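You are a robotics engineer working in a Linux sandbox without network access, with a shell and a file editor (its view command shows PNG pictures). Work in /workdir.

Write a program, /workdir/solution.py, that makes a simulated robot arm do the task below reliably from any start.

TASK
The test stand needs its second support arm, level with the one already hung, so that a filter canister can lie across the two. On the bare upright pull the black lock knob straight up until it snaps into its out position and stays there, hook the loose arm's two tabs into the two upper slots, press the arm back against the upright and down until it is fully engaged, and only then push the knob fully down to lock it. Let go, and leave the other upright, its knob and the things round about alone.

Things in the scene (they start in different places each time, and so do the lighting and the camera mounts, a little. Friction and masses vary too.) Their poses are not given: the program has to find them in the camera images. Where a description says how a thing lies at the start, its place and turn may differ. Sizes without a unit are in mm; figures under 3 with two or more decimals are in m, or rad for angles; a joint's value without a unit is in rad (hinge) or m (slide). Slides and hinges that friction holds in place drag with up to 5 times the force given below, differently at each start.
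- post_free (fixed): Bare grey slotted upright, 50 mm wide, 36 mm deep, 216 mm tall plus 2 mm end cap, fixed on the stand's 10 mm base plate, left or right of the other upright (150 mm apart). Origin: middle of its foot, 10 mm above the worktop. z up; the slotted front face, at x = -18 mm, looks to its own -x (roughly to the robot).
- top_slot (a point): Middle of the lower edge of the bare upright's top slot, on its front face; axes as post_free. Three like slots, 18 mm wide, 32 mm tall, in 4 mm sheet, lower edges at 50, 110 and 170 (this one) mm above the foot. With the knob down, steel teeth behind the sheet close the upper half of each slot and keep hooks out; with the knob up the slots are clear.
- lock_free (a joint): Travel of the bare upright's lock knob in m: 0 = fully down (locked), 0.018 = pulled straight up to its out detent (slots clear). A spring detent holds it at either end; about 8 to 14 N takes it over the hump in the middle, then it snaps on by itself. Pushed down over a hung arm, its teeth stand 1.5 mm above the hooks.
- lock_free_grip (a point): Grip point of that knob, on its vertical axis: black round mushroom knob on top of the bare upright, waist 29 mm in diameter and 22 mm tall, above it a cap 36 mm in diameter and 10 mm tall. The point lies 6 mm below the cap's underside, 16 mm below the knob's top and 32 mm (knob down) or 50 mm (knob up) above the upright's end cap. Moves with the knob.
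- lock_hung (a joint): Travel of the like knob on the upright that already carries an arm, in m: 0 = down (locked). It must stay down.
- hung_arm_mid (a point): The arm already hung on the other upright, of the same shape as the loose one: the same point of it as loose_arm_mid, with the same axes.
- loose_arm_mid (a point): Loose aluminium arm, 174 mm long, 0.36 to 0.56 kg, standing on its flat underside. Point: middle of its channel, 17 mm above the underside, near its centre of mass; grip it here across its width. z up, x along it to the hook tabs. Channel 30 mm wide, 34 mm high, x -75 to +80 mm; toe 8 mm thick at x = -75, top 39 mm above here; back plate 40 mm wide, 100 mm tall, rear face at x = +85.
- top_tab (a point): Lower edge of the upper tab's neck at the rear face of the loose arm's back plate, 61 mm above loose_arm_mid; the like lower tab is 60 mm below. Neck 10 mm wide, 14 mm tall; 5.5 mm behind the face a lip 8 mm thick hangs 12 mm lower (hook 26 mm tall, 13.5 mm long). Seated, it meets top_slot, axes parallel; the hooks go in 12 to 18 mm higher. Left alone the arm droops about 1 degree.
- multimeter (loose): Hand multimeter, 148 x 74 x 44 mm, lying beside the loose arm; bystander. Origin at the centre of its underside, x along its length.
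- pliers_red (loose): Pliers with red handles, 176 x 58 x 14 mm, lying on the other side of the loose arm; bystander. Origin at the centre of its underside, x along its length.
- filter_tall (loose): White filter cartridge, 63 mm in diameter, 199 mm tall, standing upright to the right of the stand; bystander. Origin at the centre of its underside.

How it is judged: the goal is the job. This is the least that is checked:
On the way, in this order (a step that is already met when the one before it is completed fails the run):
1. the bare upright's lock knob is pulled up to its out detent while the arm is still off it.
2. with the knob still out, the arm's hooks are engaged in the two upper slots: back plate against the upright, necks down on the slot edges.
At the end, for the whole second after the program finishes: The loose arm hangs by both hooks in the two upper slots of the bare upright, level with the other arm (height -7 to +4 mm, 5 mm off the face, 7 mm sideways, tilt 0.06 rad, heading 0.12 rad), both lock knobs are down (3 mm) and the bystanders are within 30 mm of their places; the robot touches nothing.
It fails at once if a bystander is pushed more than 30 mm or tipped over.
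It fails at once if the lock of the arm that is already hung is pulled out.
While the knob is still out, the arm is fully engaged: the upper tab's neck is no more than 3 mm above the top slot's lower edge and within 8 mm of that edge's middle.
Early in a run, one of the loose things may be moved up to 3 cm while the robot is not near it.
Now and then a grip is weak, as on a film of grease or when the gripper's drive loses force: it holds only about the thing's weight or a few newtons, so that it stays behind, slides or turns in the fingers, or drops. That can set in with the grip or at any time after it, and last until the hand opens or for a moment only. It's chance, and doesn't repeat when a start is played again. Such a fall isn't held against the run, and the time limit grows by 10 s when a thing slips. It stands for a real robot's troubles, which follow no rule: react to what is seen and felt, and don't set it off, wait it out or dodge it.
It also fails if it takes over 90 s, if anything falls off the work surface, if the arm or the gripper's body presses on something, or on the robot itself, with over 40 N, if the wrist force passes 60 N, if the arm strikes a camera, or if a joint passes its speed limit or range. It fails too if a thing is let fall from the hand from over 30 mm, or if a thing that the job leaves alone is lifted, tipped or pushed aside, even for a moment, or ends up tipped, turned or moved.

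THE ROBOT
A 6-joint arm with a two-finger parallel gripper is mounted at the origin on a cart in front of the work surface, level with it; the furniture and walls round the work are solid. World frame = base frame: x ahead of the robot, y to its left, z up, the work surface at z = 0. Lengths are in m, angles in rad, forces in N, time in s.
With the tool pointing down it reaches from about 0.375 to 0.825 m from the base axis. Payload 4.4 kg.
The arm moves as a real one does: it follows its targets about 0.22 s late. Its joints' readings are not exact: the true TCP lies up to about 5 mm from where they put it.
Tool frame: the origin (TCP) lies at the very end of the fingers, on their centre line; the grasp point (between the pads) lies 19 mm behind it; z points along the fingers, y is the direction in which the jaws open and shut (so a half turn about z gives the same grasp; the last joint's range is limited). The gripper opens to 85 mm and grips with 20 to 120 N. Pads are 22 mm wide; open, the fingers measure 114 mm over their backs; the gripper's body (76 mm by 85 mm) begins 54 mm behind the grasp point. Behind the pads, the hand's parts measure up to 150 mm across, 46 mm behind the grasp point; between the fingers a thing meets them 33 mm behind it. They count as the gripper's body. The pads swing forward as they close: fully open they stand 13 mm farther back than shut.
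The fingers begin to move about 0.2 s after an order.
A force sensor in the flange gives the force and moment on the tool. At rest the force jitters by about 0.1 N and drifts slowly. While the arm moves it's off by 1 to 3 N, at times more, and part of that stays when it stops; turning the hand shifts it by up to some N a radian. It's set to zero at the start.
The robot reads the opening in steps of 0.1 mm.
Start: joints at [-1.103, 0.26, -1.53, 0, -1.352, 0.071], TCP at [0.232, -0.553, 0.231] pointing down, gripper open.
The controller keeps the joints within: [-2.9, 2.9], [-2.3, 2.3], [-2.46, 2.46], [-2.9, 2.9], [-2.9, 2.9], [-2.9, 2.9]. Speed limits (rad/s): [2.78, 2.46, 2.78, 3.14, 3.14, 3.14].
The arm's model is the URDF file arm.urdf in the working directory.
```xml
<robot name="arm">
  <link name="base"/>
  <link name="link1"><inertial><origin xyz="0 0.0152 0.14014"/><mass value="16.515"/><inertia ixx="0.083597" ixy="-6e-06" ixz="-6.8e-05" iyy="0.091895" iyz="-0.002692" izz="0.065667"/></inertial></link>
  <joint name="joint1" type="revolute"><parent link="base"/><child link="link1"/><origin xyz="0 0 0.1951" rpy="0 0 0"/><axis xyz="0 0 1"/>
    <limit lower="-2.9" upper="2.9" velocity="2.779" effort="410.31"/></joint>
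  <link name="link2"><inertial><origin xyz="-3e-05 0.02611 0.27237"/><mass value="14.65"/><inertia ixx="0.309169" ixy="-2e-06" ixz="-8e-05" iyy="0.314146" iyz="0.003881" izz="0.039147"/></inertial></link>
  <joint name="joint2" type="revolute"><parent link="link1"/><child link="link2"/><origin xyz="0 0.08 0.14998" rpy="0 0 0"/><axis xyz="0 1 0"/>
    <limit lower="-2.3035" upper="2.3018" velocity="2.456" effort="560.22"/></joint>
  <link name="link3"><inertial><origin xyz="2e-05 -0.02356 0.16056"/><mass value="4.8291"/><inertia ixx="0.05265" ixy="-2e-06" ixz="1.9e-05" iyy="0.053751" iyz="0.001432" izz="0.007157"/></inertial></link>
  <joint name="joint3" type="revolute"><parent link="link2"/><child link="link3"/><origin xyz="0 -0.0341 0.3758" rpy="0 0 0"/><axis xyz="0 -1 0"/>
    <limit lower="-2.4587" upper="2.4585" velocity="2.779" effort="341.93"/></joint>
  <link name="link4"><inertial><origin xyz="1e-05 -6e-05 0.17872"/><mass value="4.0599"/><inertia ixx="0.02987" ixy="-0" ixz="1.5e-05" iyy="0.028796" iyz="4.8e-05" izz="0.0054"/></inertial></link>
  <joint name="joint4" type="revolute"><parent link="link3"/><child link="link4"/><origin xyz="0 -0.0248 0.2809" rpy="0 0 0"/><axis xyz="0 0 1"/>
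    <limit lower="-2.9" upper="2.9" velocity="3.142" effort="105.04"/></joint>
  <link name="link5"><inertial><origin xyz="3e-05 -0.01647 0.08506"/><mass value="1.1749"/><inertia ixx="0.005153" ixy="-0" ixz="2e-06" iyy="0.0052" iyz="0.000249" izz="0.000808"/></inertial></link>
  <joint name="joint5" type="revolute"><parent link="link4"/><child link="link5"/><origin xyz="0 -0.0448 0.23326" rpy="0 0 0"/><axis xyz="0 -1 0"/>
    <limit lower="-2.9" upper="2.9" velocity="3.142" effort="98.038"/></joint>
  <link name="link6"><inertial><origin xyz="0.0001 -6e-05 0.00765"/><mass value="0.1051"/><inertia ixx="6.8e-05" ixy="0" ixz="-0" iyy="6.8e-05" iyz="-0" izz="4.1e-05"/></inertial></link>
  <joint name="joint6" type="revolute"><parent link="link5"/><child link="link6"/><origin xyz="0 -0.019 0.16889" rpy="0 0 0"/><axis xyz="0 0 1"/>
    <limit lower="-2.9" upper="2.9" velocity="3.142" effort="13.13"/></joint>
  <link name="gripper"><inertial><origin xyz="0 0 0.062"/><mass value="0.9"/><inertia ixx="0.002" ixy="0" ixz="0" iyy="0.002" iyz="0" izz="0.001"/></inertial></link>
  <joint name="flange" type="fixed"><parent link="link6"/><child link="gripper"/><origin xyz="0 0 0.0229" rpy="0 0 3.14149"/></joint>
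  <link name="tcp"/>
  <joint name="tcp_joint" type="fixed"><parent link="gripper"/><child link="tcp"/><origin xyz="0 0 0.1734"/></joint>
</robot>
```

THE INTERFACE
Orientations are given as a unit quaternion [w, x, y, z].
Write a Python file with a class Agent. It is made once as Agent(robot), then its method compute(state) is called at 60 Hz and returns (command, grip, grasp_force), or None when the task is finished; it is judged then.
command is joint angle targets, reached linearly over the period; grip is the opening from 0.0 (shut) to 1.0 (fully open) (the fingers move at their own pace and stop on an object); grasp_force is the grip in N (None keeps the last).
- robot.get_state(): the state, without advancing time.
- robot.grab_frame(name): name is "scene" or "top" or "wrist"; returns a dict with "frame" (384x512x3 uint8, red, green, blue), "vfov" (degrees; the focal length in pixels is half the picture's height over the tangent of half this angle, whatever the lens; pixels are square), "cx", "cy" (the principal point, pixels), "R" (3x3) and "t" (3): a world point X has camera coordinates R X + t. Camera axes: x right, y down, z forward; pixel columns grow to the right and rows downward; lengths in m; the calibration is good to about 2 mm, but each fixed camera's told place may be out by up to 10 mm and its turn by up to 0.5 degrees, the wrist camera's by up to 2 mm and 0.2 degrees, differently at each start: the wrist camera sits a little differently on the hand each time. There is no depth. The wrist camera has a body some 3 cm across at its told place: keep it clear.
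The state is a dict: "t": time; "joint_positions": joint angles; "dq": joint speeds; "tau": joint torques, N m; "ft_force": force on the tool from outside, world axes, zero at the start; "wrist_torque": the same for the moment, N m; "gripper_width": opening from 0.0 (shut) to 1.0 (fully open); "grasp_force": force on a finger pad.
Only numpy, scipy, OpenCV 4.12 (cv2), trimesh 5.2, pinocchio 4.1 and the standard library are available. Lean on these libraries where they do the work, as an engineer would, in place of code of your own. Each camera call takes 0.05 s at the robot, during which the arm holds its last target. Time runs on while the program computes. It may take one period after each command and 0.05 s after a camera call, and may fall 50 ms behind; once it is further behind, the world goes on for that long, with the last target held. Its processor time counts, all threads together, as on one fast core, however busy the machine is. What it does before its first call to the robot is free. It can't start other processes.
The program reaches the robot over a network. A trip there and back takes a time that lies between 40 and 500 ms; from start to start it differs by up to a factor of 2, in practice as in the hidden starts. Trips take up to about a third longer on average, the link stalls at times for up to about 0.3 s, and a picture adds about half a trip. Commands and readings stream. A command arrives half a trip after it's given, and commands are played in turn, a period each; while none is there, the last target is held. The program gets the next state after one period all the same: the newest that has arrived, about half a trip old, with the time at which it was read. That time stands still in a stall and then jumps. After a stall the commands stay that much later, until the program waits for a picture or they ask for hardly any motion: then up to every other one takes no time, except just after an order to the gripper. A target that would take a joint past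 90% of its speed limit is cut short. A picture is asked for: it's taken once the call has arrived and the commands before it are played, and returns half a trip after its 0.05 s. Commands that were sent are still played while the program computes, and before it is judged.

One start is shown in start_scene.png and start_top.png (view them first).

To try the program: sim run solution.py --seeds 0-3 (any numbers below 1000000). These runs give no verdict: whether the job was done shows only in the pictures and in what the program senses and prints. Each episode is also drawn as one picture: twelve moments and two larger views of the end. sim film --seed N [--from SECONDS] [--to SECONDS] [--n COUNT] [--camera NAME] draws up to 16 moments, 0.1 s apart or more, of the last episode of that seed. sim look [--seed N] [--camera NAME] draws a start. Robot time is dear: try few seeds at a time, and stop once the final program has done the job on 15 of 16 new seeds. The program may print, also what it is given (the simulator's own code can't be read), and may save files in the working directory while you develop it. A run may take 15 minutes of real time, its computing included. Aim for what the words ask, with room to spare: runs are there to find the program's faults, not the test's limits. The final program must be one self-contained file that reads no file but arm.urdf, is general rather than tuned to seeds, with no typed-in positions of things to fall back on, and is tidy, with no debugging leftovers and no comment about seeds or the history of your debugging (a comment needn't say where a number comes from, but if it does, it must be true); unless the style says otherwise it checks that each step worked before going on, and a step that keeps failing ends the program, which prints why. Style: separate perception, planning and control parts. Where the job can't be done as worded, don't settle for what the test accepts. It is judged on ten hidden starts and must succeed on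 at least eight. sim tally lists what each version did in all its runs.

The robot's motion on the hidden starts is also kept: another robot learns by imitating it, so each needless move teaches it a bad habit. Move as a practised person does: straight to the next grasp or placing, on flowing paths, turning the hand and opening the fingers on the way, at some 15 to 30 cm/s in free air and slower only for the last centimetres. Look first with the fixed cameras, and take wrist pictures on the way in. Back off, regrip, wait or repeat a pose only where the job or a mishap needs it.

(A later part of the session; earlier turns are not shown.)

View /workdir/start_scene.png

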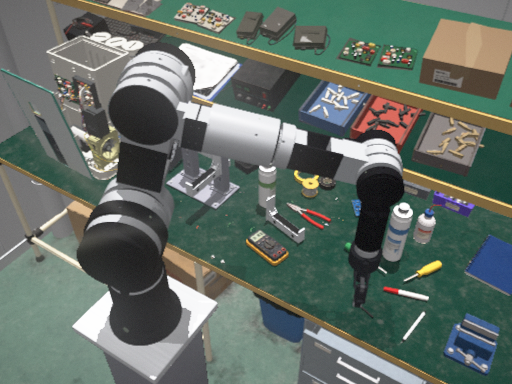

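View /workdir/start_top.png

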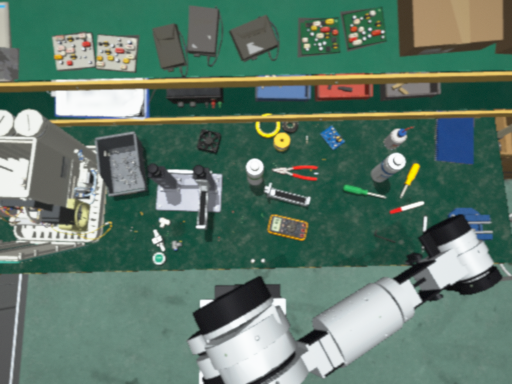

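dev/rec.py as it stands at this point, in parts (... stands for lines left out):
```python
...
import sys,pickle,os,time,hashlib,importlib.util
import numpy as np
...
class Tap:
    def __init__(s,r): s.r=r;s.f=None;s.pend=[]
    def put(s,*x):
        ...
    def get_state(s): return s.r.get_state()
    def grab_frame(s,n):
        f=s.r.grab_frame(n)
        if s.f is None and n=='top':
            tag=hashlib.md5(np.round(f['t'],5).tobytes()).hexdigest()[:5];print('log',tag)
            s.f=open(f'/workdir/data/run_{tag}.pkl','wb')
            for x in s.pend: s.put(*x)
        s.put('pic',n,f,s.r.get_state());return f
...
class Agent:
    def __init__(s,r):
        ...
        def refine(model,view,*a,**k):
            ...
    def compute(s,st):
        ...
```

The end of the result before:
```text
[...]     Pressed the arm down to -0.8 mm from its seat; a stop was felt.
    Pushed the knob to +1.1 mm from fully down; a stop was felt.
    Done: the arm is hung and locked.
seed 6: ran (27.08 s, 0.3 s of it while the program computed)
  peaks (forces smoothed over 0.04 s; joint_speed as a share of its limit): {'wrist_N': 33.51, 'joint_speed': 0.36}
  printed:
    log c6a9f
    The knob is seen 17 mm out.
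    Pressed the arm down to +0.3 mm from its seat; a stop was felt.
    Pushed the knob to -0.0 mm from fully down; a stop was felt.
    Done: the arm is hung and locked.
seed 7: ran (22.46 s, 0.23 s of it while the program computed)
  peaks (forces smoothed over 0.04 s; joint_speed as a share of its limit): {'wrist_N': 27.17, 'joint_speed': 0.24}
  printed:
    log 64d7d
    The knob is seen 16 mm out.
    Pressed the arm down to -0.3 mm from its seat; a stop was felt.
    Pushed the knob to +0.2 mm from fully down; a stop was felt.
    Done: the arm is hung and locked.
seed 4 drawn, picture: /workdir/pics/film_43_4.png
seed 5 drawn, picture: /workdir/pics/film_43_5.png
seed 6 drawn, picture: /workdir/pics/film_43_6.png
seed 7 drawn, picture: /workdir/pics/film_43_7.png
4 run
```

```bash
cd /workdir && python dev/show.py 6d226 10.5 17 8 | cut -c1-220 | sed -n 14,100p
```

View /workdir/pics/m.png

```text
5.27 pull_knob/play/until [ 0.642  0.185  0.279 -0.089  0.298] [ 0.7  0.4 -5.7] F [-4.9 -3.3 -2.1] M [-0.25  0.53  0.15] w 54.0 g 0 cpu 0
5.47 pull_knob/grip/until [ 0.642  0.185  0.273 -0.09   0.299] [0.1 0.2 1.2] F [-4.7 -3.7 -2.1] M [-0.3   0.51  0.17] w 54.0 g 0 cpu 0
5.94 pull_knob/push [ 0.643  0.184  0.274 -0.09   0.3  ] [-0.2  0.6  4.3] F [-7.1 -8.2  6.4] M [-1.15  0.45 -0.16] w 34.9 g 25 cpu 2
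7.74 pull_knob/release/until [ 0.642  0.184  0.291 -0.09   0.299] [ 0.   0.9 -0. ] F [-1.2  4.9  0.1] M [ 1.29 -0.32  0.6 ] w 34.9 g 26 cpu 0
  PIC 3 wrist 8.35
  PIC 4 top 8.4917
     fit [ 0.448 -0.191  0.017] [ 0.   -0.   -1.41] 0.85 350
8.07 hang_arm/bring_arm/pick/approach/until [ 0.642  0.184  0.292 -0.09   0.299] [ 0.1  1.  -0.8] F [-5.2 -3.8 -2.2] M [-0.3   0.55  0.18] w 43.2 g 0 cpu 229
10.59 hang_arm/bring_arm/pick/approach/until [ 0.485 -0.076  0.203 -1.06   0.278] [-34.7 -88.7 -74.7] F [-1.6  1.6 -1.1] M [0.23 0.24 0.09] w 54.0 g 0 cpu 0
10.72 hang_arm/bring_arm/pick/approach/until [ 0.476 -0.102  0.187 -1.155  0.277] [-29.8 -81.9 -80.4] F [-0.3  1.9 -1.6] M [0.23 0.16 0.05] w 54.0 g 0 cpu 0
10.86 hang_arm/bring_arm/pick/approach/until [ 0.466 -0.132  0.164 -1.263  0.274] [-20.  -62.7 -75.6] F [-0.1  2.5 -1.8] M [0.3  0.13 0.06] w 54.0 g 0 cpu 0
  PIC 5 wrist 11.1417
     fit [ 0.451 -0.188  0.017] [ 0.001 -0.    -1.4  ] 0.96 318
10.88 hang_arm/bring_arm/pick/approach/until [ 0.465 -0.135  0.161 -1.275  0.274] [-18.8 -60.1 -74.6] F [-0.2  1.5 -1.4] M [0.27 0.11 0.05] w 54.0 g 0 cpu 53
11.25 hang_arm/bring_arm/pick/approach/until [ 0.451 -0.188  0.101 -1.404  0.269] [ -1.8  -8.9 -23.9] F [ 1.   2.2 -1.5] M [ 0.28 -0.01  0.05] w 54.0 g 0 cpu 1
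11.39 hang_arm/bring_arm/pick/approach/until [ 0.449 -0.193  0.091 -1.407  0.27 ] [  2.   -2.4 -22.8] F [ 0.5  2.7 -1.5] M [0.33 0.03 0.09] w 54.0 g 0 cpu 1
11.53 hang_arm/bring_arm/pick/approach/until [ 0.451 -0.195  0.083 -1.405  0.271] [  0.4   0.  -30.1] F [ 0.4  2.3 -1.6] M [0.32 0.05 0.07] w 49.0 g 0 cpu 1
11.66 hang_arm/bring_arm/pick/approach/until [ 0.453 -0.195  0.072 -1.403  0.272] [ -1.6   0.3 -34.9] F [ 0.8  2.3 -0.3] M [0.31 0.01 0.06] w 49.0 g 0 cpu 1
11.77 hang_arm/bring_arm/pick/approach/until [ 0.453 -0.195  0.059 -1.401  0.271] [ -1.4   0.1 -32.5] F [-0.   1.7 -1.4] M [0.29 0.07 0.06] w 49.0 g 0 cpu 1
11.93 hang_arm/bring_arm/pick/approach/until [ 0.451 -0.195  0.039 -1.4    0.269] [  0.9  -0.5 -13.8] F [ 1.4  2.2 -1.7] M [ 0.34 -0.    0.06] w 49.0 g 0 cpu 1
11.99 hang_arm/bring_arm/pick/grip/until [ 0.45  -0.195  0.033 -1.4    0.268] [ 1.9 -0.5 -7.1] F [ 1.6  2.5 -1.4] M [ 0.33 -0.03  0.06] w 49.0 g 0 cpu 0
12.06 hang_arm/bring_arm/pick/grip/until [ 0.449 -0.195  0.028 -1.4    0.268] [ 2.5 -0.4 -2.5] F [ 1.2  2.5 -2. ] M [0.3  0.   0.04] w 49.0 g 0 cpu 0
12.19 hang_arm/bring_arm/pick/grip/until [ 0.45  -0.195  0.025 -1.4    0.269] [ 1.5 -0.1  0.3] F [ 1.2  2.1 -1.2] M [0.3  0.01 0.06] w 49.0 g 0 cpu 1
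12.32 hang_arm/bring_arm/pick/grip/until [ 0.451 -0.195  0.025 -1.4    0.27 ] [ 0.4 -0.   0.1] F [ 0.5  2.  -1.4] M [0.3  0.03 0.06] w 38.3 g 0 cpu 0
12.46 hang_arm/bring_arm/pick/grip/until [ 0.452 -0.195  0.026 -1.4    0.271] [-0.   0.2 -0.1] F [ 1.4  7.7 17.5] M [ 0.49 -0.46  0.15] w 28.9 g 75 cpu 1
  PIC 6 wrist 12.6
     fit [ 0.451 -0.19   0.017] [-0.     0.001 -1.398] 0.77 145
12.47 hang_arm/bring_arm/carry/until [ 0.452 -0.195  0.026 -1.4    0.271] [-0.1  0.2 -0.1] F [ 1.3  7.6 17.8] M [ 0.47 -0.49  0.14] w 28.9 g 75 cpu 89
12.73 hang_arm/bring_arm/carry/until [ 0.452 -0.195  0.026 -1.4    0.271] [-0.1  0.2  2.2] F [-4.7  8.1 23. ] M [ 0.3   0.56 -0.12] w 28.9 g 75 cpu 0
12.87 hang_arm/bring_arm/carry/until [ 0.452 -0.195  0.026 -1.4    0.271] [-0.1  0.2 16.3] F [-4.5  8.1 23.1] M [ 0.28  0.54 -0.13] w 28.9 g 75 cpu 0
13.00 hang_arm/bring_arm/carry/until [ 0.452 -0.195  0.027 -1.398  0.271] [-0.7  0.5 35.6] F [ 1.7  2.2 -6.2] M [ 0.53 -0.05  0.1 ] w 28.8 g 74 cpu 1
13.13 hang_arm/bring_arm/carry/until [ 0.448 -0.196  0.036 -1.398  0.269] [ 4.   2.9 55.2] F [ 0.4  2.4 -7.1] M [0.47 0.08 0.04] w 28.8 g 74 cpu 1
  PIC 7 wrist 13.325
     fit [ 0.445 -0.19   0.043] [-0.011  0.001 -1.388] 0.81 147
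13.18 hang_arm/bring_arm/carry/approach/until [ 0.447 -0.195  0.042 -1.397  0.268] [ 5.1  5.3 61.8] F [ 0.8  2.  -7. ] M [0.5  0.04 0.04] w 28.8 g 74 cpu 26
13.41 hang_arm/bring_arm/carry/approach/until [ 0.448 -0.195  0.082 -1.35   0.271] [ 4.2 11.8 42.5] F [-0.1  2.4 -4.3] M [0.45 0.13 0.06] w 28.8 g 74 cpu 0
13.53 hang_arm/bring_arm/carry/approach/until [ 0.449 -0.194  0.1   -1.32   0.274] [ 3.3 29.7 55.3] F [ 0.3  1.5 -5.3] M [0.42 0.11 0.08] w 28.8 g 74 cpu 0
13.67 hang_arm/bring_arm/carry/approach/until [ 0.448 -0.187  0.117 -1.256  0.269] [ 6.3 49.1 62. ] F [-0.8  0.6 -6.8] M [0.38 0.19 0.03] w 28.8 g 74 cpu 0
13.81 hang_arm/bring_arm/carry/approach/until [ 0.45  -0.17   0.146 -1.162  0.271] [ 5.  63.7 50.3] F [-0.8  0.4 -5.4] M [0.34 0.25 0.03] w 29.3 g 42 cpu 0
13.94 hang_arm/bring_arm/carry/approach/until [ 0.455 -0.147  0.175 -1.063  0.277] [ 2.  73.6 33. ] F [-1.1  0.6 -5. ] M [0.31 0.32 0.06] w 28.5 g 81 cpu 0
14.07 hang_arm/bring_arm/carry/approach/until [ 0.459 -0.117  0.197 -0.96   0.281] [ 0.2 79.  18.1] F [-2.9  0.9 -5.3] M [0.28 0.39 0.06] w 28.5 g 81 cpu 0
14.21 hang_arm/bring_arm/carry/approach/until [ 0.462 -0.084  0.211 -0.856  0.283] [ 0.  81.5  7.4] F [-2.   1.2 -4.4] M [0.24 0.39 0.07] w 28.5 g 81 cpu 0
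14.34 hang_arm/bring_arm/carry/approach/until [ 0.463 -0.049  0.218 -0.752  0.282] [ 1.5 82.6 -0. ] F [-3.3 -0.4 -5.5] M [0.21 0.54 0.11] w 28.5 g 81 cpu 0
14.47 hang_arm/bring_arm/carry/approach/until [ 0.465 -0.016  0.221 -0.655  0.281] [ 3.7 85.1 -6.1] F [-2.9 -0.7 -4.9] M [0.14 0.52 0.09] w 28.5 g 81 cpu 1
14.60 hang_arm/bring_arm/carry/approach/until [ 0.464  0.019  0.22  -0.552  0.277] [  8.7  85.6 -11.9] F [-3.3 -1.6 -4.8] M [0.09 0.53 0.1 ] w 28.5 g 81 cpu 0
14.74 hang_arm/bring_arm/carry/approach/until [ 0.465  0.055  0.218 -0.443  0.275] [ 12.8  82.9 -19.9] F [-4.2 -0.4 -4.6] M [0.   0.61 0.14] w 28.5 g 81 cpu 0
14.88 hang_arm/bring_arm/carry/approach/until [ 0.47   0.09   0.213 -0.338  0.276] [ 14.5  78.  -30.2] F [-4.7 -2.4 -4.8] M [-0.07  0.66  0.14] w 28.5 g 81 cpu 0
15.01 hang_arm/bring_arm/carry/approach/until [ 0.476  0.124  0.204 -0.236  0.276] [ 16.3  64.2 -37.5] F [-4.2 -1.6 -4.2] M [-0.12  0.67  0.15] w 28.5 g 81 cpu 0
15.12 hang_arm/bring_arm/carry/approach/until [ 0.481  0.15   0.192 -0.164  0.276] [ 17.1  46.  -40.4] F [-5.2 -2.9 -4.8] M [-0.16  0.69  0.2 ] w 28.5 g 81 cpu 1
  PIC 8 wrist 15.4917
     fit [0.487 0.188 0.142] [ 0.001  0.003 -0.099] 0.8 159
15.24 hang_arm/bring_arm/hook/until [ 0.487  0.171  0.178 -0.124  0.273] [ 14.5  27.  -32.9] F [-5.6 -2.7 -4.4] M [-0.14  0.68  0.19] w 28.5 g 81 cpu 25
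15.53 hang_arm/bring_arm/hook/until [ 0.496  0.191  0.148 -0.098  0.265] [ 5.5  6.5 -4.2] F [-5.1 -3.2 -5.9] M [-0.23  0.67  0.16] w 28.5 g 81 cpu 0
15.66 hang_arm/bring_arm/hook/until [ 0.499  0.195  0.146 -0.094  0.269] [ 3.6  3.1 -1.3] F [-4.7 -4.2 -5.3] M [-0.26  0.66  0.18] w 28.5 g 81 cpu 0
15.79 hang_arm/bring_arm/hook/until [ 0.502  0.197  0.147 -0.092  0.274] [5.9 0.4 0. ] F [-5.  -3.4 -5.2] M [-0.22  0.67  0.17] w 28.5 g 81 cpu 1
15.92 hang_arm/bring_arm/hook/until [ 0.504  0.198  0.148 -0.091  0.274] [10.6 -1.4 -0.3] F [-6.2 -3.8 -5.3] M [-0.26  0.75  0.18] w 28.5 g 81 cpu 1
16.06 hang_arm/bring_arm/hook/until [ 0.509  0.2    0.149 -0.083  0.276] [12.3 -4.3 -1.6] F [-5.6 -3.8 -5. ] M [-0.24  0.71  0.19] w 28.5 g 81 cpu 0
16.19 hang_arm/bring_arm/hook/until [ 0.515  0.2    0.149 -0.084  0.274] [11.2 -3.8 -1.2] F [-5.  -3.6 -5.5] M [-0.24  0.68  0.18] w 28.5 g 81 cpu 0
16.32 hang_arm/bring_arm/hook/until [ 0.52   0.197  0.147 -0.088  0.27 ] [ 8.8 -1.8  0.2] F [-4.9 -3.8 -5. ] M [-0.25  0.69  0.19] w 28.5 g 81 cpu 1
16.46 hang_arm/bring_arm/hook/until [ 0.525  0.196  0.147 -0.09   0.268] [ 6.2 -0.6  0.9] F [-4.2 -3.6 -5. ] M [-0.25  0.64  0.17] w 28.5 g 81 cpu 0
16.57 hang_arm/bring_arm/hook/push [ 0.528  0.195  0.147 -0.09   0.268] [ 5.5 -0.4  0.6] F [-4.3 -3.2 -5.5] M [-0.22  0.64  0.17] w 28.5 g 81 cpu 0
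16.59 hang_arm/bring_arm/hook/push [ 0.528  0.195  0.147 -0.09   0.268] [ 5.4 -0.4  0.5] F [-4.6 -3.1 -5.4] M [-0.21  0.65  0.16] w 28.5 g 81 cpu 0
16.73 hang_arm/bring_arm/hook/push [ 0.531  0.195  0.148 -0.09   0.269] [ 5.2 -0.6 -0.4] F [-5.  -3.3 -5. ] M [-0.23  0.68  0.19] w 28.5 g 81 cpu 0
16.85 hang_arm/bring_arm/hook/push [ 0.533  0.195  0.148 -0.09   0.269] [ 5.2 -0.7 -0.7] F [-5.6 -3.8 -4.6] M [-0.23  0.71  0.22] w 28.5 g 81 cpu 0
16.98 hang_arm/bring_arm/hook/push [ 0.535  0.195  0.148 -0.09   0.268] [ 5.4 -0.6 -0.4] F [-5.1 -3.6 -4.5] M [-0.23  0.7   0.18] w 28.5 g 81 cpu 1
17.94 hang_arm/bring_arm/hook/press_down/push [ 0.547  0.194  0.147 -0.09   0.267] [ 0.4 -0.3 -0.3] F [-10.4  -2.5  -6.2] M [-0.13  1.28  0.24] w 28.5 g 81 cpu 3
19.74 hang_arm/let_go/release/until [ 0.548  0.194  0.132 -0.096  0.267] [-1.4 -1.9 -1. ] F [-17.3  -2.5   7.7] M [-0.12  1.55  0.35] w 28.5 g 83 cpu 0
20.12 hang_arm/let_go/until [ 0.548  0.194  0.131 -0.096  0.267] [-1.4 -1.6 -0.5] F [-5.1 -3.4 -0.7] M [-0.22  0.5   0.17] w 44.3 g 0 cpu 21
  PIC 9 wrist 20.8667
     fit [0.541 0.194 0.116] [ 0.001 -0.023 -0.091] 0.8 248
20.73 press_knob/approach/until [ 0.545  0.191  0.156 -0.091  0.262] [ 7.7  2.6 68.7] F [-4.9 -4.9 -2.1] M [-0.24  0.5   0.17] w 54.0 g 0 cpu 26
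22.03 press_knob/push [ 0.636  0.186  0.326 -0.091  0.267] [  1.7  -0.3 -15.2] F [-4.7 -4.2 -0.9] M [-0.29  0.46  0.19] w 0.0 g 0 cpu 1
23.02 press_knob [ 0.637  0.186  0.3   -0.09   0.267] [ 0.2 -0.5 -2.2] F [-4.6 -3.3 -1.4] M [-0.23  0.5   0.18] w 0.0 g 0 cpu 0
23.10 press_knob/push [ 0.637  0.186  0.299 -0.09   0.267] [ 0.2 -0.5 -1.9] F [-5.7 -3.8  3.7] M [-0.33  0.45  0.16] w 0.0 g 3 cpu 0
23.13 press_knob/approach/until [ 0.637  0.186  0.299 -0.09   0.268] [ 0.1 -0.5  0. ] F [-6.9 -4.   6.6] M [-0.41  0.53  0.14] w 0.0 g 4 cpu 0
```

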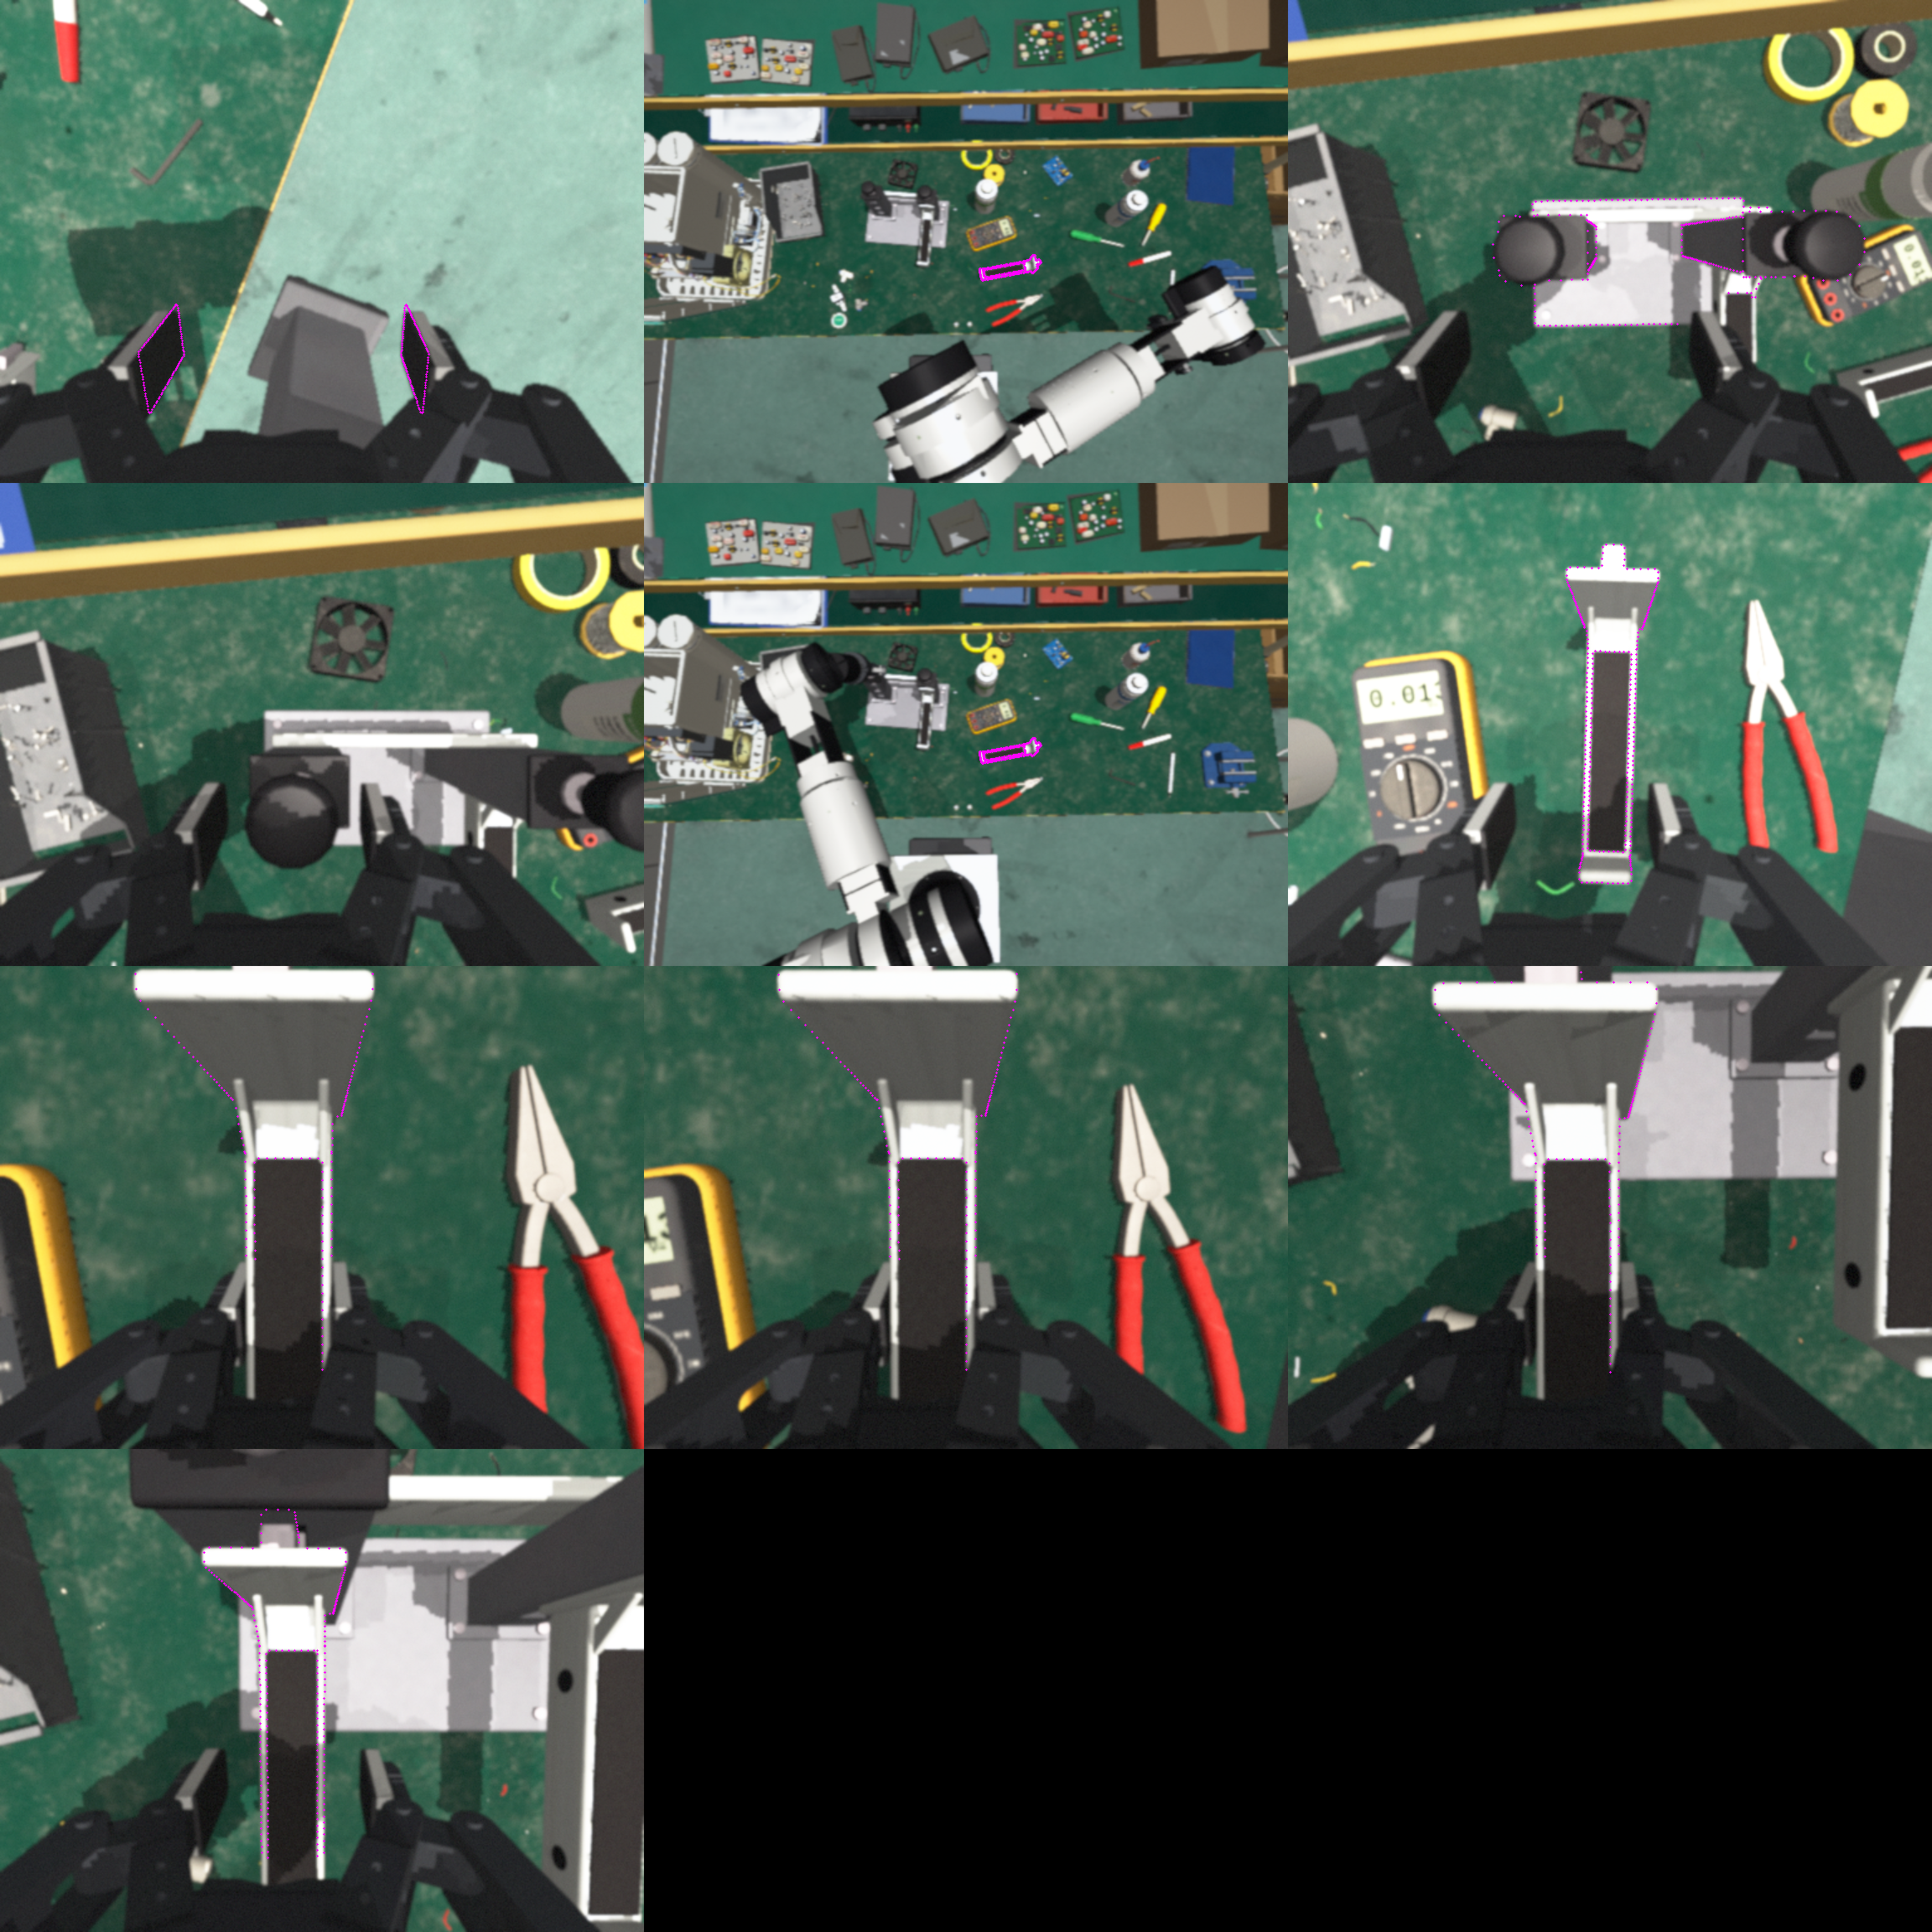

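```bash
cd /workdir && cat > dev/fault.py <<'E'
"""Development harness: like rec.py, with faults injected through the gripper command."""
import json
exec(open('/workdir/dev/rec.py').read().replace("print('log',tag)","print('log',tag);s.tag=tag"))
Base=Agent
class Agent(Base):
    t0=None;done=False
    def phase(s):
        g=s.a.commands;names=[]
        while g is not None and getattr(g,'gi_code',None): names.append(g.gi_code.co_name);g=g.gi_yieldfrom
        return '/'.join(names)
    def compute(s,st):
        c=Base.compute(s,st)
        if c is None: return c
        if not hasattr(s,'faults'): s.faults=json.load(open('/workdir/dev/faults.json')).get(s.tap.tag,[]);s.start={}
        ph=s.phase()
        for k,(where,delay,dur,what) in enumerate(s.faults):
            if k not in s.start and where in ph: s.start[k]=st['t'];print('FAULT',where,what,st['t']+delay)
            if k in s.start and s.start[k]+delay<=st['t']<s.start[k]+delay+dur:
                if isinstance(what,list):
                    if dur: j=s.a.job;j.world.worktop+=what[0]/1000;s.faults[k][2]=0
                else: c=(c[0],max(c[1],what/85),c[2])
        return c
E
cat > dev/faults.json <<'E'
{"64d7d":[["pull_knob/grip",0,2.6,36.5],["carry",0.0,0.9,33]],
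 "c6a9f":[["carry/approach",1.0,0.4,40]],
 "f61d8":[["carry/approach",0.0,0.1,[6]]],
 "327c3":[["carry/approach",0.5,0.4,40]]}
E
sim run dev/fault.py --seeds 1,3,6,7
```

```text
seed 1: ran (29.52 s, 0.31 s of it while the program computed)
  peaks (forces smoothed over 0.04 s; joint_speed as a share of its limit): {'wrist_N': 50.31, 'joint_speed': 0.38}
  printed:
    log f61d8
    The knob is seen 16 mm out.
    FAULT carry/approach [6] 12.3333
    The hooks did not engage; backing off.
    The hooks did not engage; backing off.
    The hooks did not engage; backing off.
    The hooks did not engage; backing off.
    The hooks did not engage; backing off.
    Pressed the arm down to +12.3 mm from its seat; a stop was felt.
    Stopped: the hooks are caught in the slots.
seed 3: ran (21.34 s, 1.59 s of it while the program computed)
  peaks (forces smoothed over 0.04 s; joint_speed as a share of its limit): {'wrist_N': 32.27, 'joint_speed': 0.46}
  printed:
    log 327c3
    The knob is seen 15 mm out.
    FAULT carry/approach 40 12.1417
    Lost the arm: it has left the fingers.
    Stopped: the fallen arm is not to be seen.
seed 6: ran (20.08 s, 0.79 s of it while the program computed)
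  peaks (forces smoothed over 0.04 s; joint_speed as a share of its limit): {'wrist_N': 35.27, 'joint_speed': 0.5}
  printed:
    log c6a9f
    The knob is seen 17 mm out.
    FAULT carry/approach 40 13.9583
    Lost the arm: it has left the fingers.
    Stopped: the arm has fallen on its side, and the hand cannot stand it up.
seed 7: ran (29.92 s, 0.17 s of it while the program computed)
  peaks (forces smoothed over 0.04 s; joint_speed as a share of its limit): {'wrist_N': 28.09, 'joint_speed': 0.24}
  printed:
    log 64d7d
    FAULT pull_knob/grip 36.5 4.65
    The knob is seen -2 mm out.
    The knob is seen 16 mm out.
    FAULT carry 33 13.525
    The arm has slid 24 mm and turned 0.01 rad in the fingers.
    Setting the arm down to grip it again: the grip does not bear its weight.
    Lost the arm: it has left the fingers.
    Pressed the arm down to -0.4 mm from its seat; a stop was felt.
    Pushed the knob to +0.1 mm from fully down; a stop was felt.
    Done: the arm is hung and locked.
seed 1 drawn, picture: /workdir/pics/film_47_1.png
seed 3 drawn, picture: /workdir/pics/film_47_3.png
seed 6 drawn, picture: /workdir/pics/film_47_6.png
seed 7 drawn, picture: /workdir/pics/film_47_7.png
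4 run
```

View /workdir/pics/film_47_3.png

View /workdir/pics/film_47_6.png

```bash
cd /workdir && python dev/show.py f61d8 15.5 21 8 | cut -c1-200 | sed -n 30,130p
```

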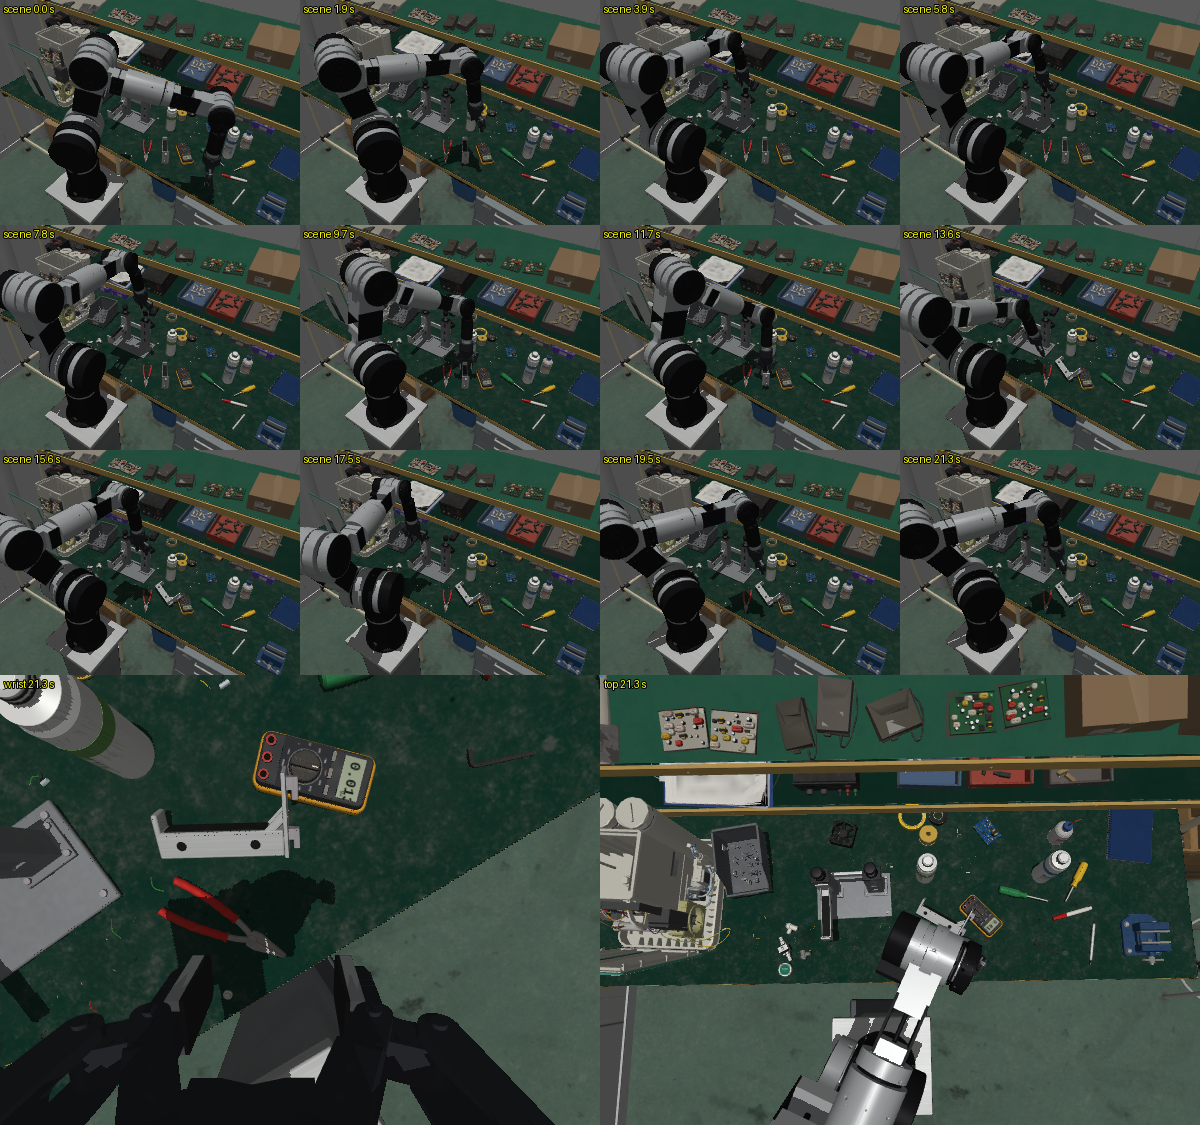

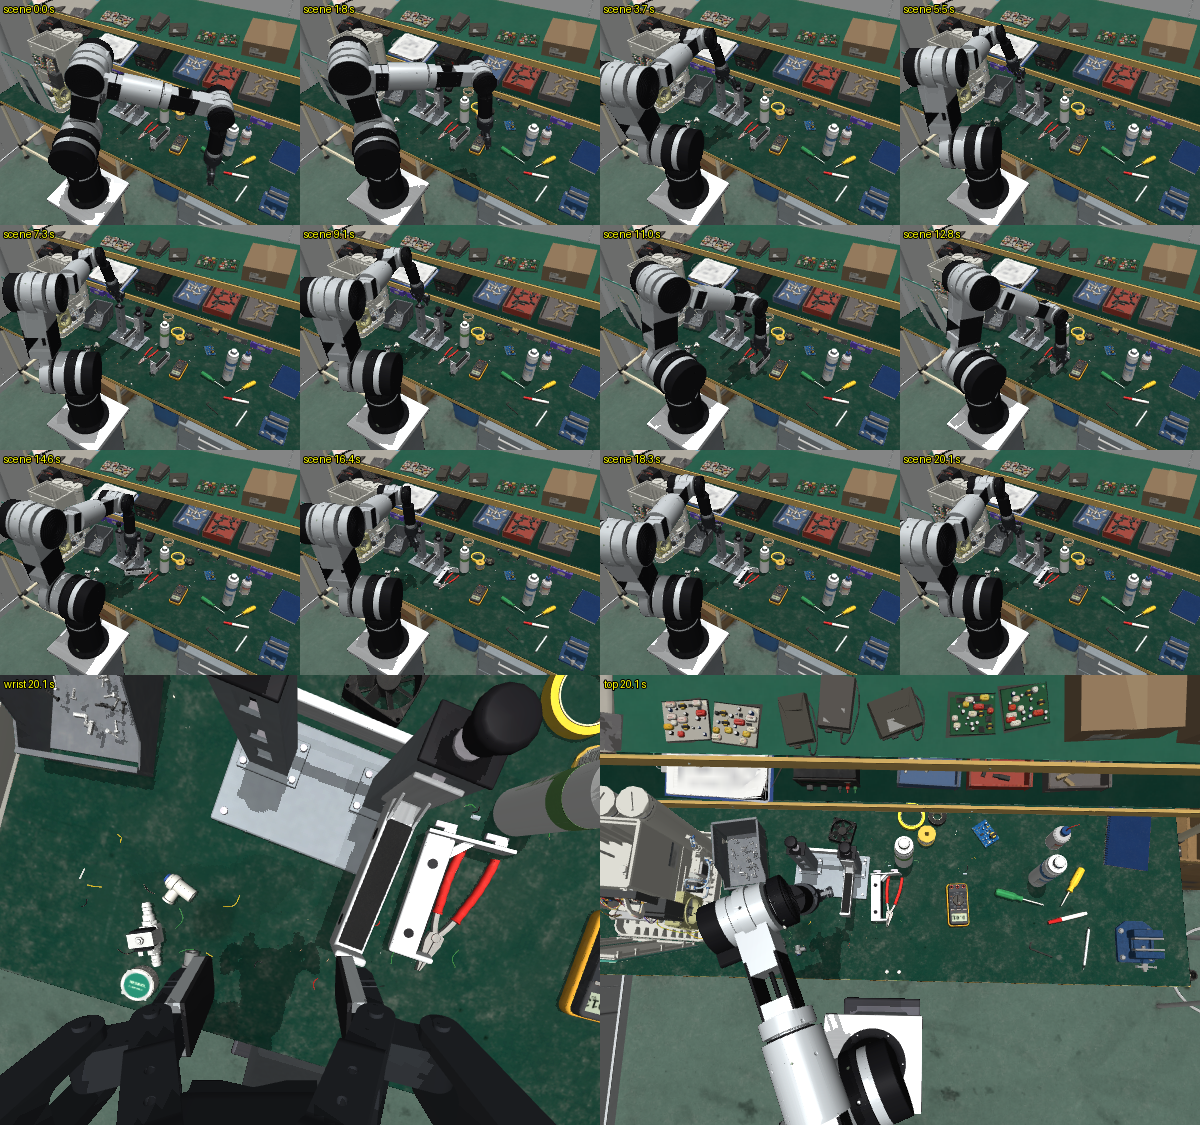

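```text
11.20 hang_arm/bring_arm/pick/grip/until [ 0.479 -0.179  0.034  0.383  0.271] [-0.4 -0.1 -7.8] F [-0.2  9.9  2.1] M [-0.06  0.14  0.17] w 49.0 g 0 cpu 1
  PIC 7 wrist 11.7917
     fit [ 0.474 -0.182  0.016] [-0.002 -0.015  0.386] 0.87 172
11.66 hang_arm/bring_arm/carry/until [ 0.48  -0.18   0.027  0.383  0.273] [-1.5  0.6 -0.8] F [-6.1 13.7 34.9] M [ 1.23 -0.13  0.46] w 28.8 g 78 cpu 34
  PIC 8 wrist 12.45
     fit [ 0.472 -0.181  0.039] [ 0.002 -0.015  0.379] 0.85 172
12.33 hang_arm/bring_arm/carry/approach/until [ 0.479 -0.179  0.042  0.379  0.271] [-1.8 19.  42.4] F [ 0.6  9.3 -4.5] M [-0.15  0.39  0.17] w 28.8 g 74 cpu 27
  PIC 9 wrist 13.7333
     fit [0.463 0.069 0.128] [ 0.001 -0.019  0.168] 0.8 172
13.60 hang_arm/bring_arm/hook/until [0.469 0.059 0.137 0.17  0.275] [14.8 41.7  6.2] F [-0.1  8.8 -3.7] M [-0.    0.46  0.17] w 28.8 g 74 cpu 30
14.90 hang_arm/bring_arm/hook/push [0.513 0.107 0.149 0.156 0.269] [6.4 1.2 0.7] F [ 0.4  9.3 -3.3] M [-0.07  0.38  0.15] w 28.8 g 74 cpu 0
15.53 hang_arm/bring_arm/hook [0.52  0.108 0.147 0.154 0.265] [-2.6 -0.   2.5] F [-14.4   6.5  -2.1] M [-0.35  2.36  0.14] w 28.8 g 75 cpu 0
15.62 hang_arm/bring_arm/hook/push [0.52  0.108 0.147 0.154 0.265] [-2.8 -0.   2.4] F [-15.5   6.2  -3.3] M [-0.4   2.63  0.12] w 28.8 g 75 cpu 0
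15.75 hang_arm/bring_arm/hook/push [0.52  0.108 0.148 0.154 0.266] [-4.5 -0.3  1.6] F [-30.6   4.6  -9.1] M [-0.81  5.49  0.14] w 28.8 g 74 cpu 0
15.88 hang_arm/bring_arm/hook/push [0.52  0.107 0.149 0.154 0.268] [-5.6 -0.4  1. ] F [-13.8   7.3  -6. ] M [-0.34  2.67  0.2 ] w 28.8 g 74 cpu 0
16.02 hang_arm/bring_arm/hook/push [0.52  0.107 0.15  0.154 0.271] [-7.  -0.6 -0.2] F [-1.5  8.7 -3.4] M [-0.1   0.63  0.16] w 28.8 g 74 cpu 0
16.16 hang_arm/bring_arm/hook/push [0.518 0.107 0.15  0.153 0.272] [-7.1 -0.3 -0.8] F [ 0.8  9.1 -3.1] M [-0.05  0.36  0.16] w 28.8 g 74 cpu 0
16.24 hang_arm/bring_arm/hook/approach/until [0.516 0.106 0.15  0.152 0.272] [-6.2  0.1 -0.3] F [ 0.8  9.6 -2.9] M [-0.05  0.35  0.15] w 28.8 g 74 cpu 0
16.28 hang_arm/bring_arm/hook/approach/until [0.515 0.106 0.15  0.151 0.272] [-5.7  0.4 -0.1] F [ 0.8  9.3 -3.5] M [-0.06  0.39  0.15] w 28.8 g 74 cpu 0
16.42 hang_arm/bring_arm/hook/approach/until [0.513 0.105 0.15  0.15  0.273] [-8.1  0.2 -0.3] F [ 0.9  8.7 -3.1] M [-0.07  0.38  0.16] w 28.8 g 74 cpu 0
16.55 hang_arm/bring_arm/hook/approach/until [0.511 0.106 0.15  0.152 0.274] [-16.   -2.1  -0.6] F [ 0.9  9.1 -3.1] M [-0.05  0.36  0.16] w 28.8 g 74 cpu 0
16.69 hang_arm/bring_arm/hook/approach/until [0.506 0.106 0.149 0.152 0.272] [-18.2  -3.2   0.4] F [ 1.6  8.7 -2.7] M [-0.05  0.33  0.15] w 28.8 g 74 cpu 1
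16.82 hang_arm/bring_arm/hook/approach/until [0.499 0.105 0.148 0.152 0.272] [-11.5  -2.6   1.2] F [ 0.7  9.1 -3.7] M [-0.06  0.39  0.15] w 28.8 g 74 cpu 0
  PIC 10 wrist 16.9917
     fit [0.487 0.104 0.139] [ 0.001 -0.018  0.157] 0.76 172
16.85 hang_arm/bring_arm/hook/until [0.497 0.105 0.149 0.153 0.273] [-9.4 -2.3  1. ] F [ 0.9  9.6 -3.9] M [-0.03  0.44  0.18] w 28.8 g 74 cpu 24
17.09 hang_arm/bring_arm/hook/until [0.49  0.104 0.153 0.154 0.281] [-2.2 -1.  -3. ] F [ 0.8  8.8 -2.9] M [-0.07  0.4   0.16] w 28.8 g 74 cpu 0
17.23 hang_arm/bring_arm/hook/until [0.489 0.104 0.152 0.154 0.279] [ 1.9 -0.2 -2.4] F [ 0.9  9.2 -3. ] M [-0.06  0.39  0.16] w 28.8 g 74 cpu 0
17.36 hang_arm/bring_arm/hook/until [0.489 0.103 0.152 0.154 0.277] [ 8.8  1.  -0.8] F [ 1.4  9.  -3.2] M [-0.06  0.38  0.15] w 28.8 g 74 cpu 0
17.50 hang_arm/bring_arm/hook/until [0.487 0.103 0.147 0.154 0.268] [16.9  2.5  4.6] F [ 0.4  8.8 -3.8] M [-0.08  0.47  0.14] w 28.8 g 74 cpu 0
17.62 hang_arm/bring_arm/hook/until [0.492 0.105 0.147 0.157 0.265] [17.6  1.8  5.5] F [-0.2  9.2 -3.5] M [-0.06  0.42  0.16] w 28.8 g 74 cpu 0
17.76 hang_arm/bring_arm/hook/until [0.501 0.107 0.15  0.158 0.269] [11.7  0.3  2.7] F [ 0.7  9.7 -2.9] M [-0.02  0.33  0.17] w 28.8 g 74 cpu 0
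17.89 hang_arm/bring_arm/hook/until [0.507 0.106 0.151 0.157 0.271] [8.2 0.9 1.4] F [ 1.   9.5 -2.8] M [-0.06  0.37  0.16] w 28.8 g 74 cpu 0
18.02 hang_arm/bring_arm/hook/until [0.511 0.106 0.152 0.156 0.272] [6.6 1.5 0.5] F [ 0.4  9.2 -3.3] M [-0.06  0.36  0.16] w 28.8 g 74 cpu 0
18.09 hang_arm/bring_arm/hook/push [0.513 0.106 0.153 0.156 0.273] [6.1 1.6 0.1] F [ 0.8  8.8 -3.2] M [-0.06  0.38  0.15] w 28.8 g 74 cpu 1
18.17 hang_arm/bring_arm/hook/push [0.515 0.106 0.153 0.156 0.273] [ 5.7  1.6 -0.3] F [ 0.7  8.2 -2.7] M [-0.1   0.35  0.13] w 28.8 g 74 cpu 0
18.29 hang_arm/bring_arm/hook/push [0.517 0.107 0.153 0.155 0.273] [ 5.9  1.2 -0.4] F [ 0.8  8.5 -3.2] M [-0.05  0.39  0.16] w 28.8 g 74 cpu 0
18.43 hang_arm/bring_arm/hook/push [0.519 0.108 0.153 0.154 0.272] [ 6.1  1.1 -0.2] F [ 0.2  8.9 -2.8] M [-0.05  0.38  0.16] w 28.8 g 74 cpu 0
18.57 hang_arm/bring_arm/hook/push [0.52  0.108 0.152 0.154 0.268] [-0.2  0.2  0.9] F [-19.    6.2   0.7] M [-0.37  3.05  0.19] w 28.8 g 75 cpu 1
18.69 hang_arm/bring_arm/hook/push [0.52  0.108 0.15  0.153 0.263] [-1.   0.2  2.3] F [-25.8   5.1   2. ] M [-0.52  3.98  0.2 ] w 28.8 g 76 cpu 0
18.82 hang_arm/bring_arm/hook/push [0.52  0.108 0.15  0.154 0.263] [-2.5 -0.   2.5] F [-22.5   5.2  -0.1] M [-0.49  3.55  0.16] w 28.8 g 75 cpu 0
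18.97 hang_arm/bring_arm/hook/push [0.52  0.107 0.151 0.153 0.264] [-4.  -0.2  1.6] F [-22.8   5.   -7.6] M [-0.6   4.15  0.16] w 28.8 g 74 cpu 1
19.09 hang_arm/bring_arm/hook/push [0.52  0.107 0.152 0.154 0.266] [-5.3 -0.4  0.4] F [-3.1  7.6 -4.2] M [-0.13  0.92  0.16] w 28.8 g 74 cpu 0
19.23 hang_arm/bring_arm/hook/push [0.519 0.107 0.153 0.153 0.269] [-6.  -0.3 -0.7] F [ 1.5  8.6 -2.9] M [-0.05  0.34  0.16] w 28.8 g 74 cpu 0
19.31 hang_arm/bring_arm/hook/approach/until [0.516 0.106 0.153 0.152 0.268] [-4.8  0.3 -0.2] F [ 1.7  8.7 -3.4] M [-0.06  0.38  0.17] w 28.8 g 74 cpu 0
19.36 hang_arm/bring_arm/hook/approach/until [0.515 0.106 0.152 0.151 0.268] [-4.   0.6  0.1] F [ 1.6  9.  -3.6] M [-0.04  0.4   0.15] w 28.8 g 74 cpu 0
19.49 hang_arm/bring_arm/hook/approach/until [0.513 0.105 0.153 0.15  0.27 ] [-6.9  0.5 -0.5] F [ 1.5  8.2 -3.1] M [-0.08  0.37  0.14] w 28.8 g 74 cpu 0
19.62 hang_arm/bring_arm/hook/approach/until [0.511 0.106 0.153 0.151 0.272] [-15.1  -1.6  -2.1] F [ 1.1  8.7 -3. ] M [-0.05  0.34  0.14] w 28.8 g 74 cpu 0
19.77 hang_arm/bring_arm/hook/approach/until [0.506 0.106 0.151 0.152 0.27 ] [-17.   -2.9  -1.5] F [ 1.8  8.4 -3.5] M [-0.04  0.33  0.15] w 28.8 g 74 cpu 0
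  PIC 11 wrist 20.0333
     fit [0.486 0.103 0.139] [-0.001 -0.012  0.157] 0.79 172
19.90 hang_arm/bring_arm/hook/until [0.496 0.105 0.15  0.153 0.269] [-9.  -1.6 -0.1] F [ 1.   9.  -3.5] M [-0.07  0.4   0.15] w 28.8 g 74 cpu 28
20.16 hang_arm/bring_arm/hook/until [0.489 0.103 0.152 0.154 0.277] [-0.8 -0.5 -2.8] F [ 0.8  9.3 -3.1] M [-0.04  0.39  0.16] w 28.8 g 74 cpu 0
20.29 hang_arm/bring_arm/hook/until [0.489 0.103 0.152 0.154 0.277] [ 3.9  0.3 -3.4] F [ 0.8  9.2 -3.6] M [-0.06  0.4   0.15] w 28.8 g 74 cpu 0
20.43 hang_arm/bring_arm/hook/until [0.489 0.103 0.151 0.154 0.275] [10.8  1.5 -2.9] F [ 1.2  9.3 -3.6] M [-0.07  0.42  0.15] w 28.8 g 74 cpu 1
20.56 hang_arm/bring_arm/hook/until [0.488 0.103 0.146 0.154 0.267] [17.8  2.6  1.3] F [ 0.2  8.3 -3.3] M [-0.09  0.47  0.14] w 28.8 g 74 cpu 0
20.70 hang_arm/bring_arm/hook/until [0.495 0.106 0.145 0.157 0.267] [15.7  0.9  1.7] F [ 0.7  9.  -2.3] M [-0.04  0.37  0.15] w 28.8 g 74 cpu 0
20.83 hang_arm/bring_arm/hook/until [0.504 0.107 0.146 0.157 0.269] [9.5 0.1 0.7] F [ 0.7  8.6 -3. ] M [-0.04  0.34  0.14] w 28.8 g 74 cpu 0
20.97 hang_arm/bring_arm/hook/until [0.509 0.106 0.145 0.156 0.27 ] [6.6 0.9 1.1] F [ 0.8  9.  -3.2] M [-0.06  0.36  0.15] w 28.8 g 74 cpu 0
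21.11 hang_arm/bring_arm/hook/push [0.513 0.106 0.146 0.155 0.271] [5.8 1.5 0.6] F [ 0.6  8.7 -3.3] M [-0.06  0.39  0.16] w 28.8 g 74 cpu 0
22.29 hang_arm/bring_arm/hook/approach/until [0.517 0.106 0.148 0.152 0.275] [-4.8  0.4 -1.3] F [ 1.3  8.9 -2.8] M [-0.07  0.39  0.16] w 28.8 g 76 cpu 0
  PIC 12 wrist 23.0333
     fit [0.486 0.104 0.139] [ 0.002 -0.018  0.157] 0.76 172
22.91 hang_arm/bring_arm/hook/until [0.496 0.105 0.148 0.153 0.275] [-8.9 -2.2  1.4] F [ 1.   9.2 -3.3] M [-0.08  0.46  0.17] w 28.8 g 76 cpu 29
24.15 hang_arm/bring_arm/hook/push [0.512 0.111 0.149 0.155 0.27 ] [6.5 0.  0.7] F [ 0.1  9.  -2.8] M [-0.05  0.37  0.15] w 28.8 g 76 cpu 0
25.47 hang_arm/bring_arm/hook/approach/until [0.516 0.11  0.15  0.153 0.274] [-6.5  0.1 -0.7] F [ 0.9  9.  -3. ] M [-0.05  0.38  0.17] w 28.8 g 76 cpu 1
  PIC 13 wrist 26.1833
     fit [0.487 0.104 0.139] [-0.    -0.017  0.158] 0.74 172
     fit [0.497 0.106 0.138] [-0.001 -0.05   0.167] 0.59 162
26.06 hang_arm/bring_arm/hook/until [0.497 0.106 0.149 0.154 0.275] [-9.2 -3.1  0.6] F [ 2.   8.5 -3.6] M [-0.06  0.42  0.15] w 28.8 g 76 cpu 52
27.38 hang_arm/bring_arm/hook/push [0.513 0.103 0.15  0.154 0.273] [ 7.7  1.3 -0.9] F [ 0.6  9.5 -3. ] M [-0.05  0.37  0.17] w 28.8 g 76 cpu 0
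  PIC 14 wrist 28.2083
     fit [0.524 0.109 0.122] [0.005 0.008 0.174] 0.32 198
     fit [0.513 0.108 0.126] [0.005 0.171 0.159] 0.53 189
```

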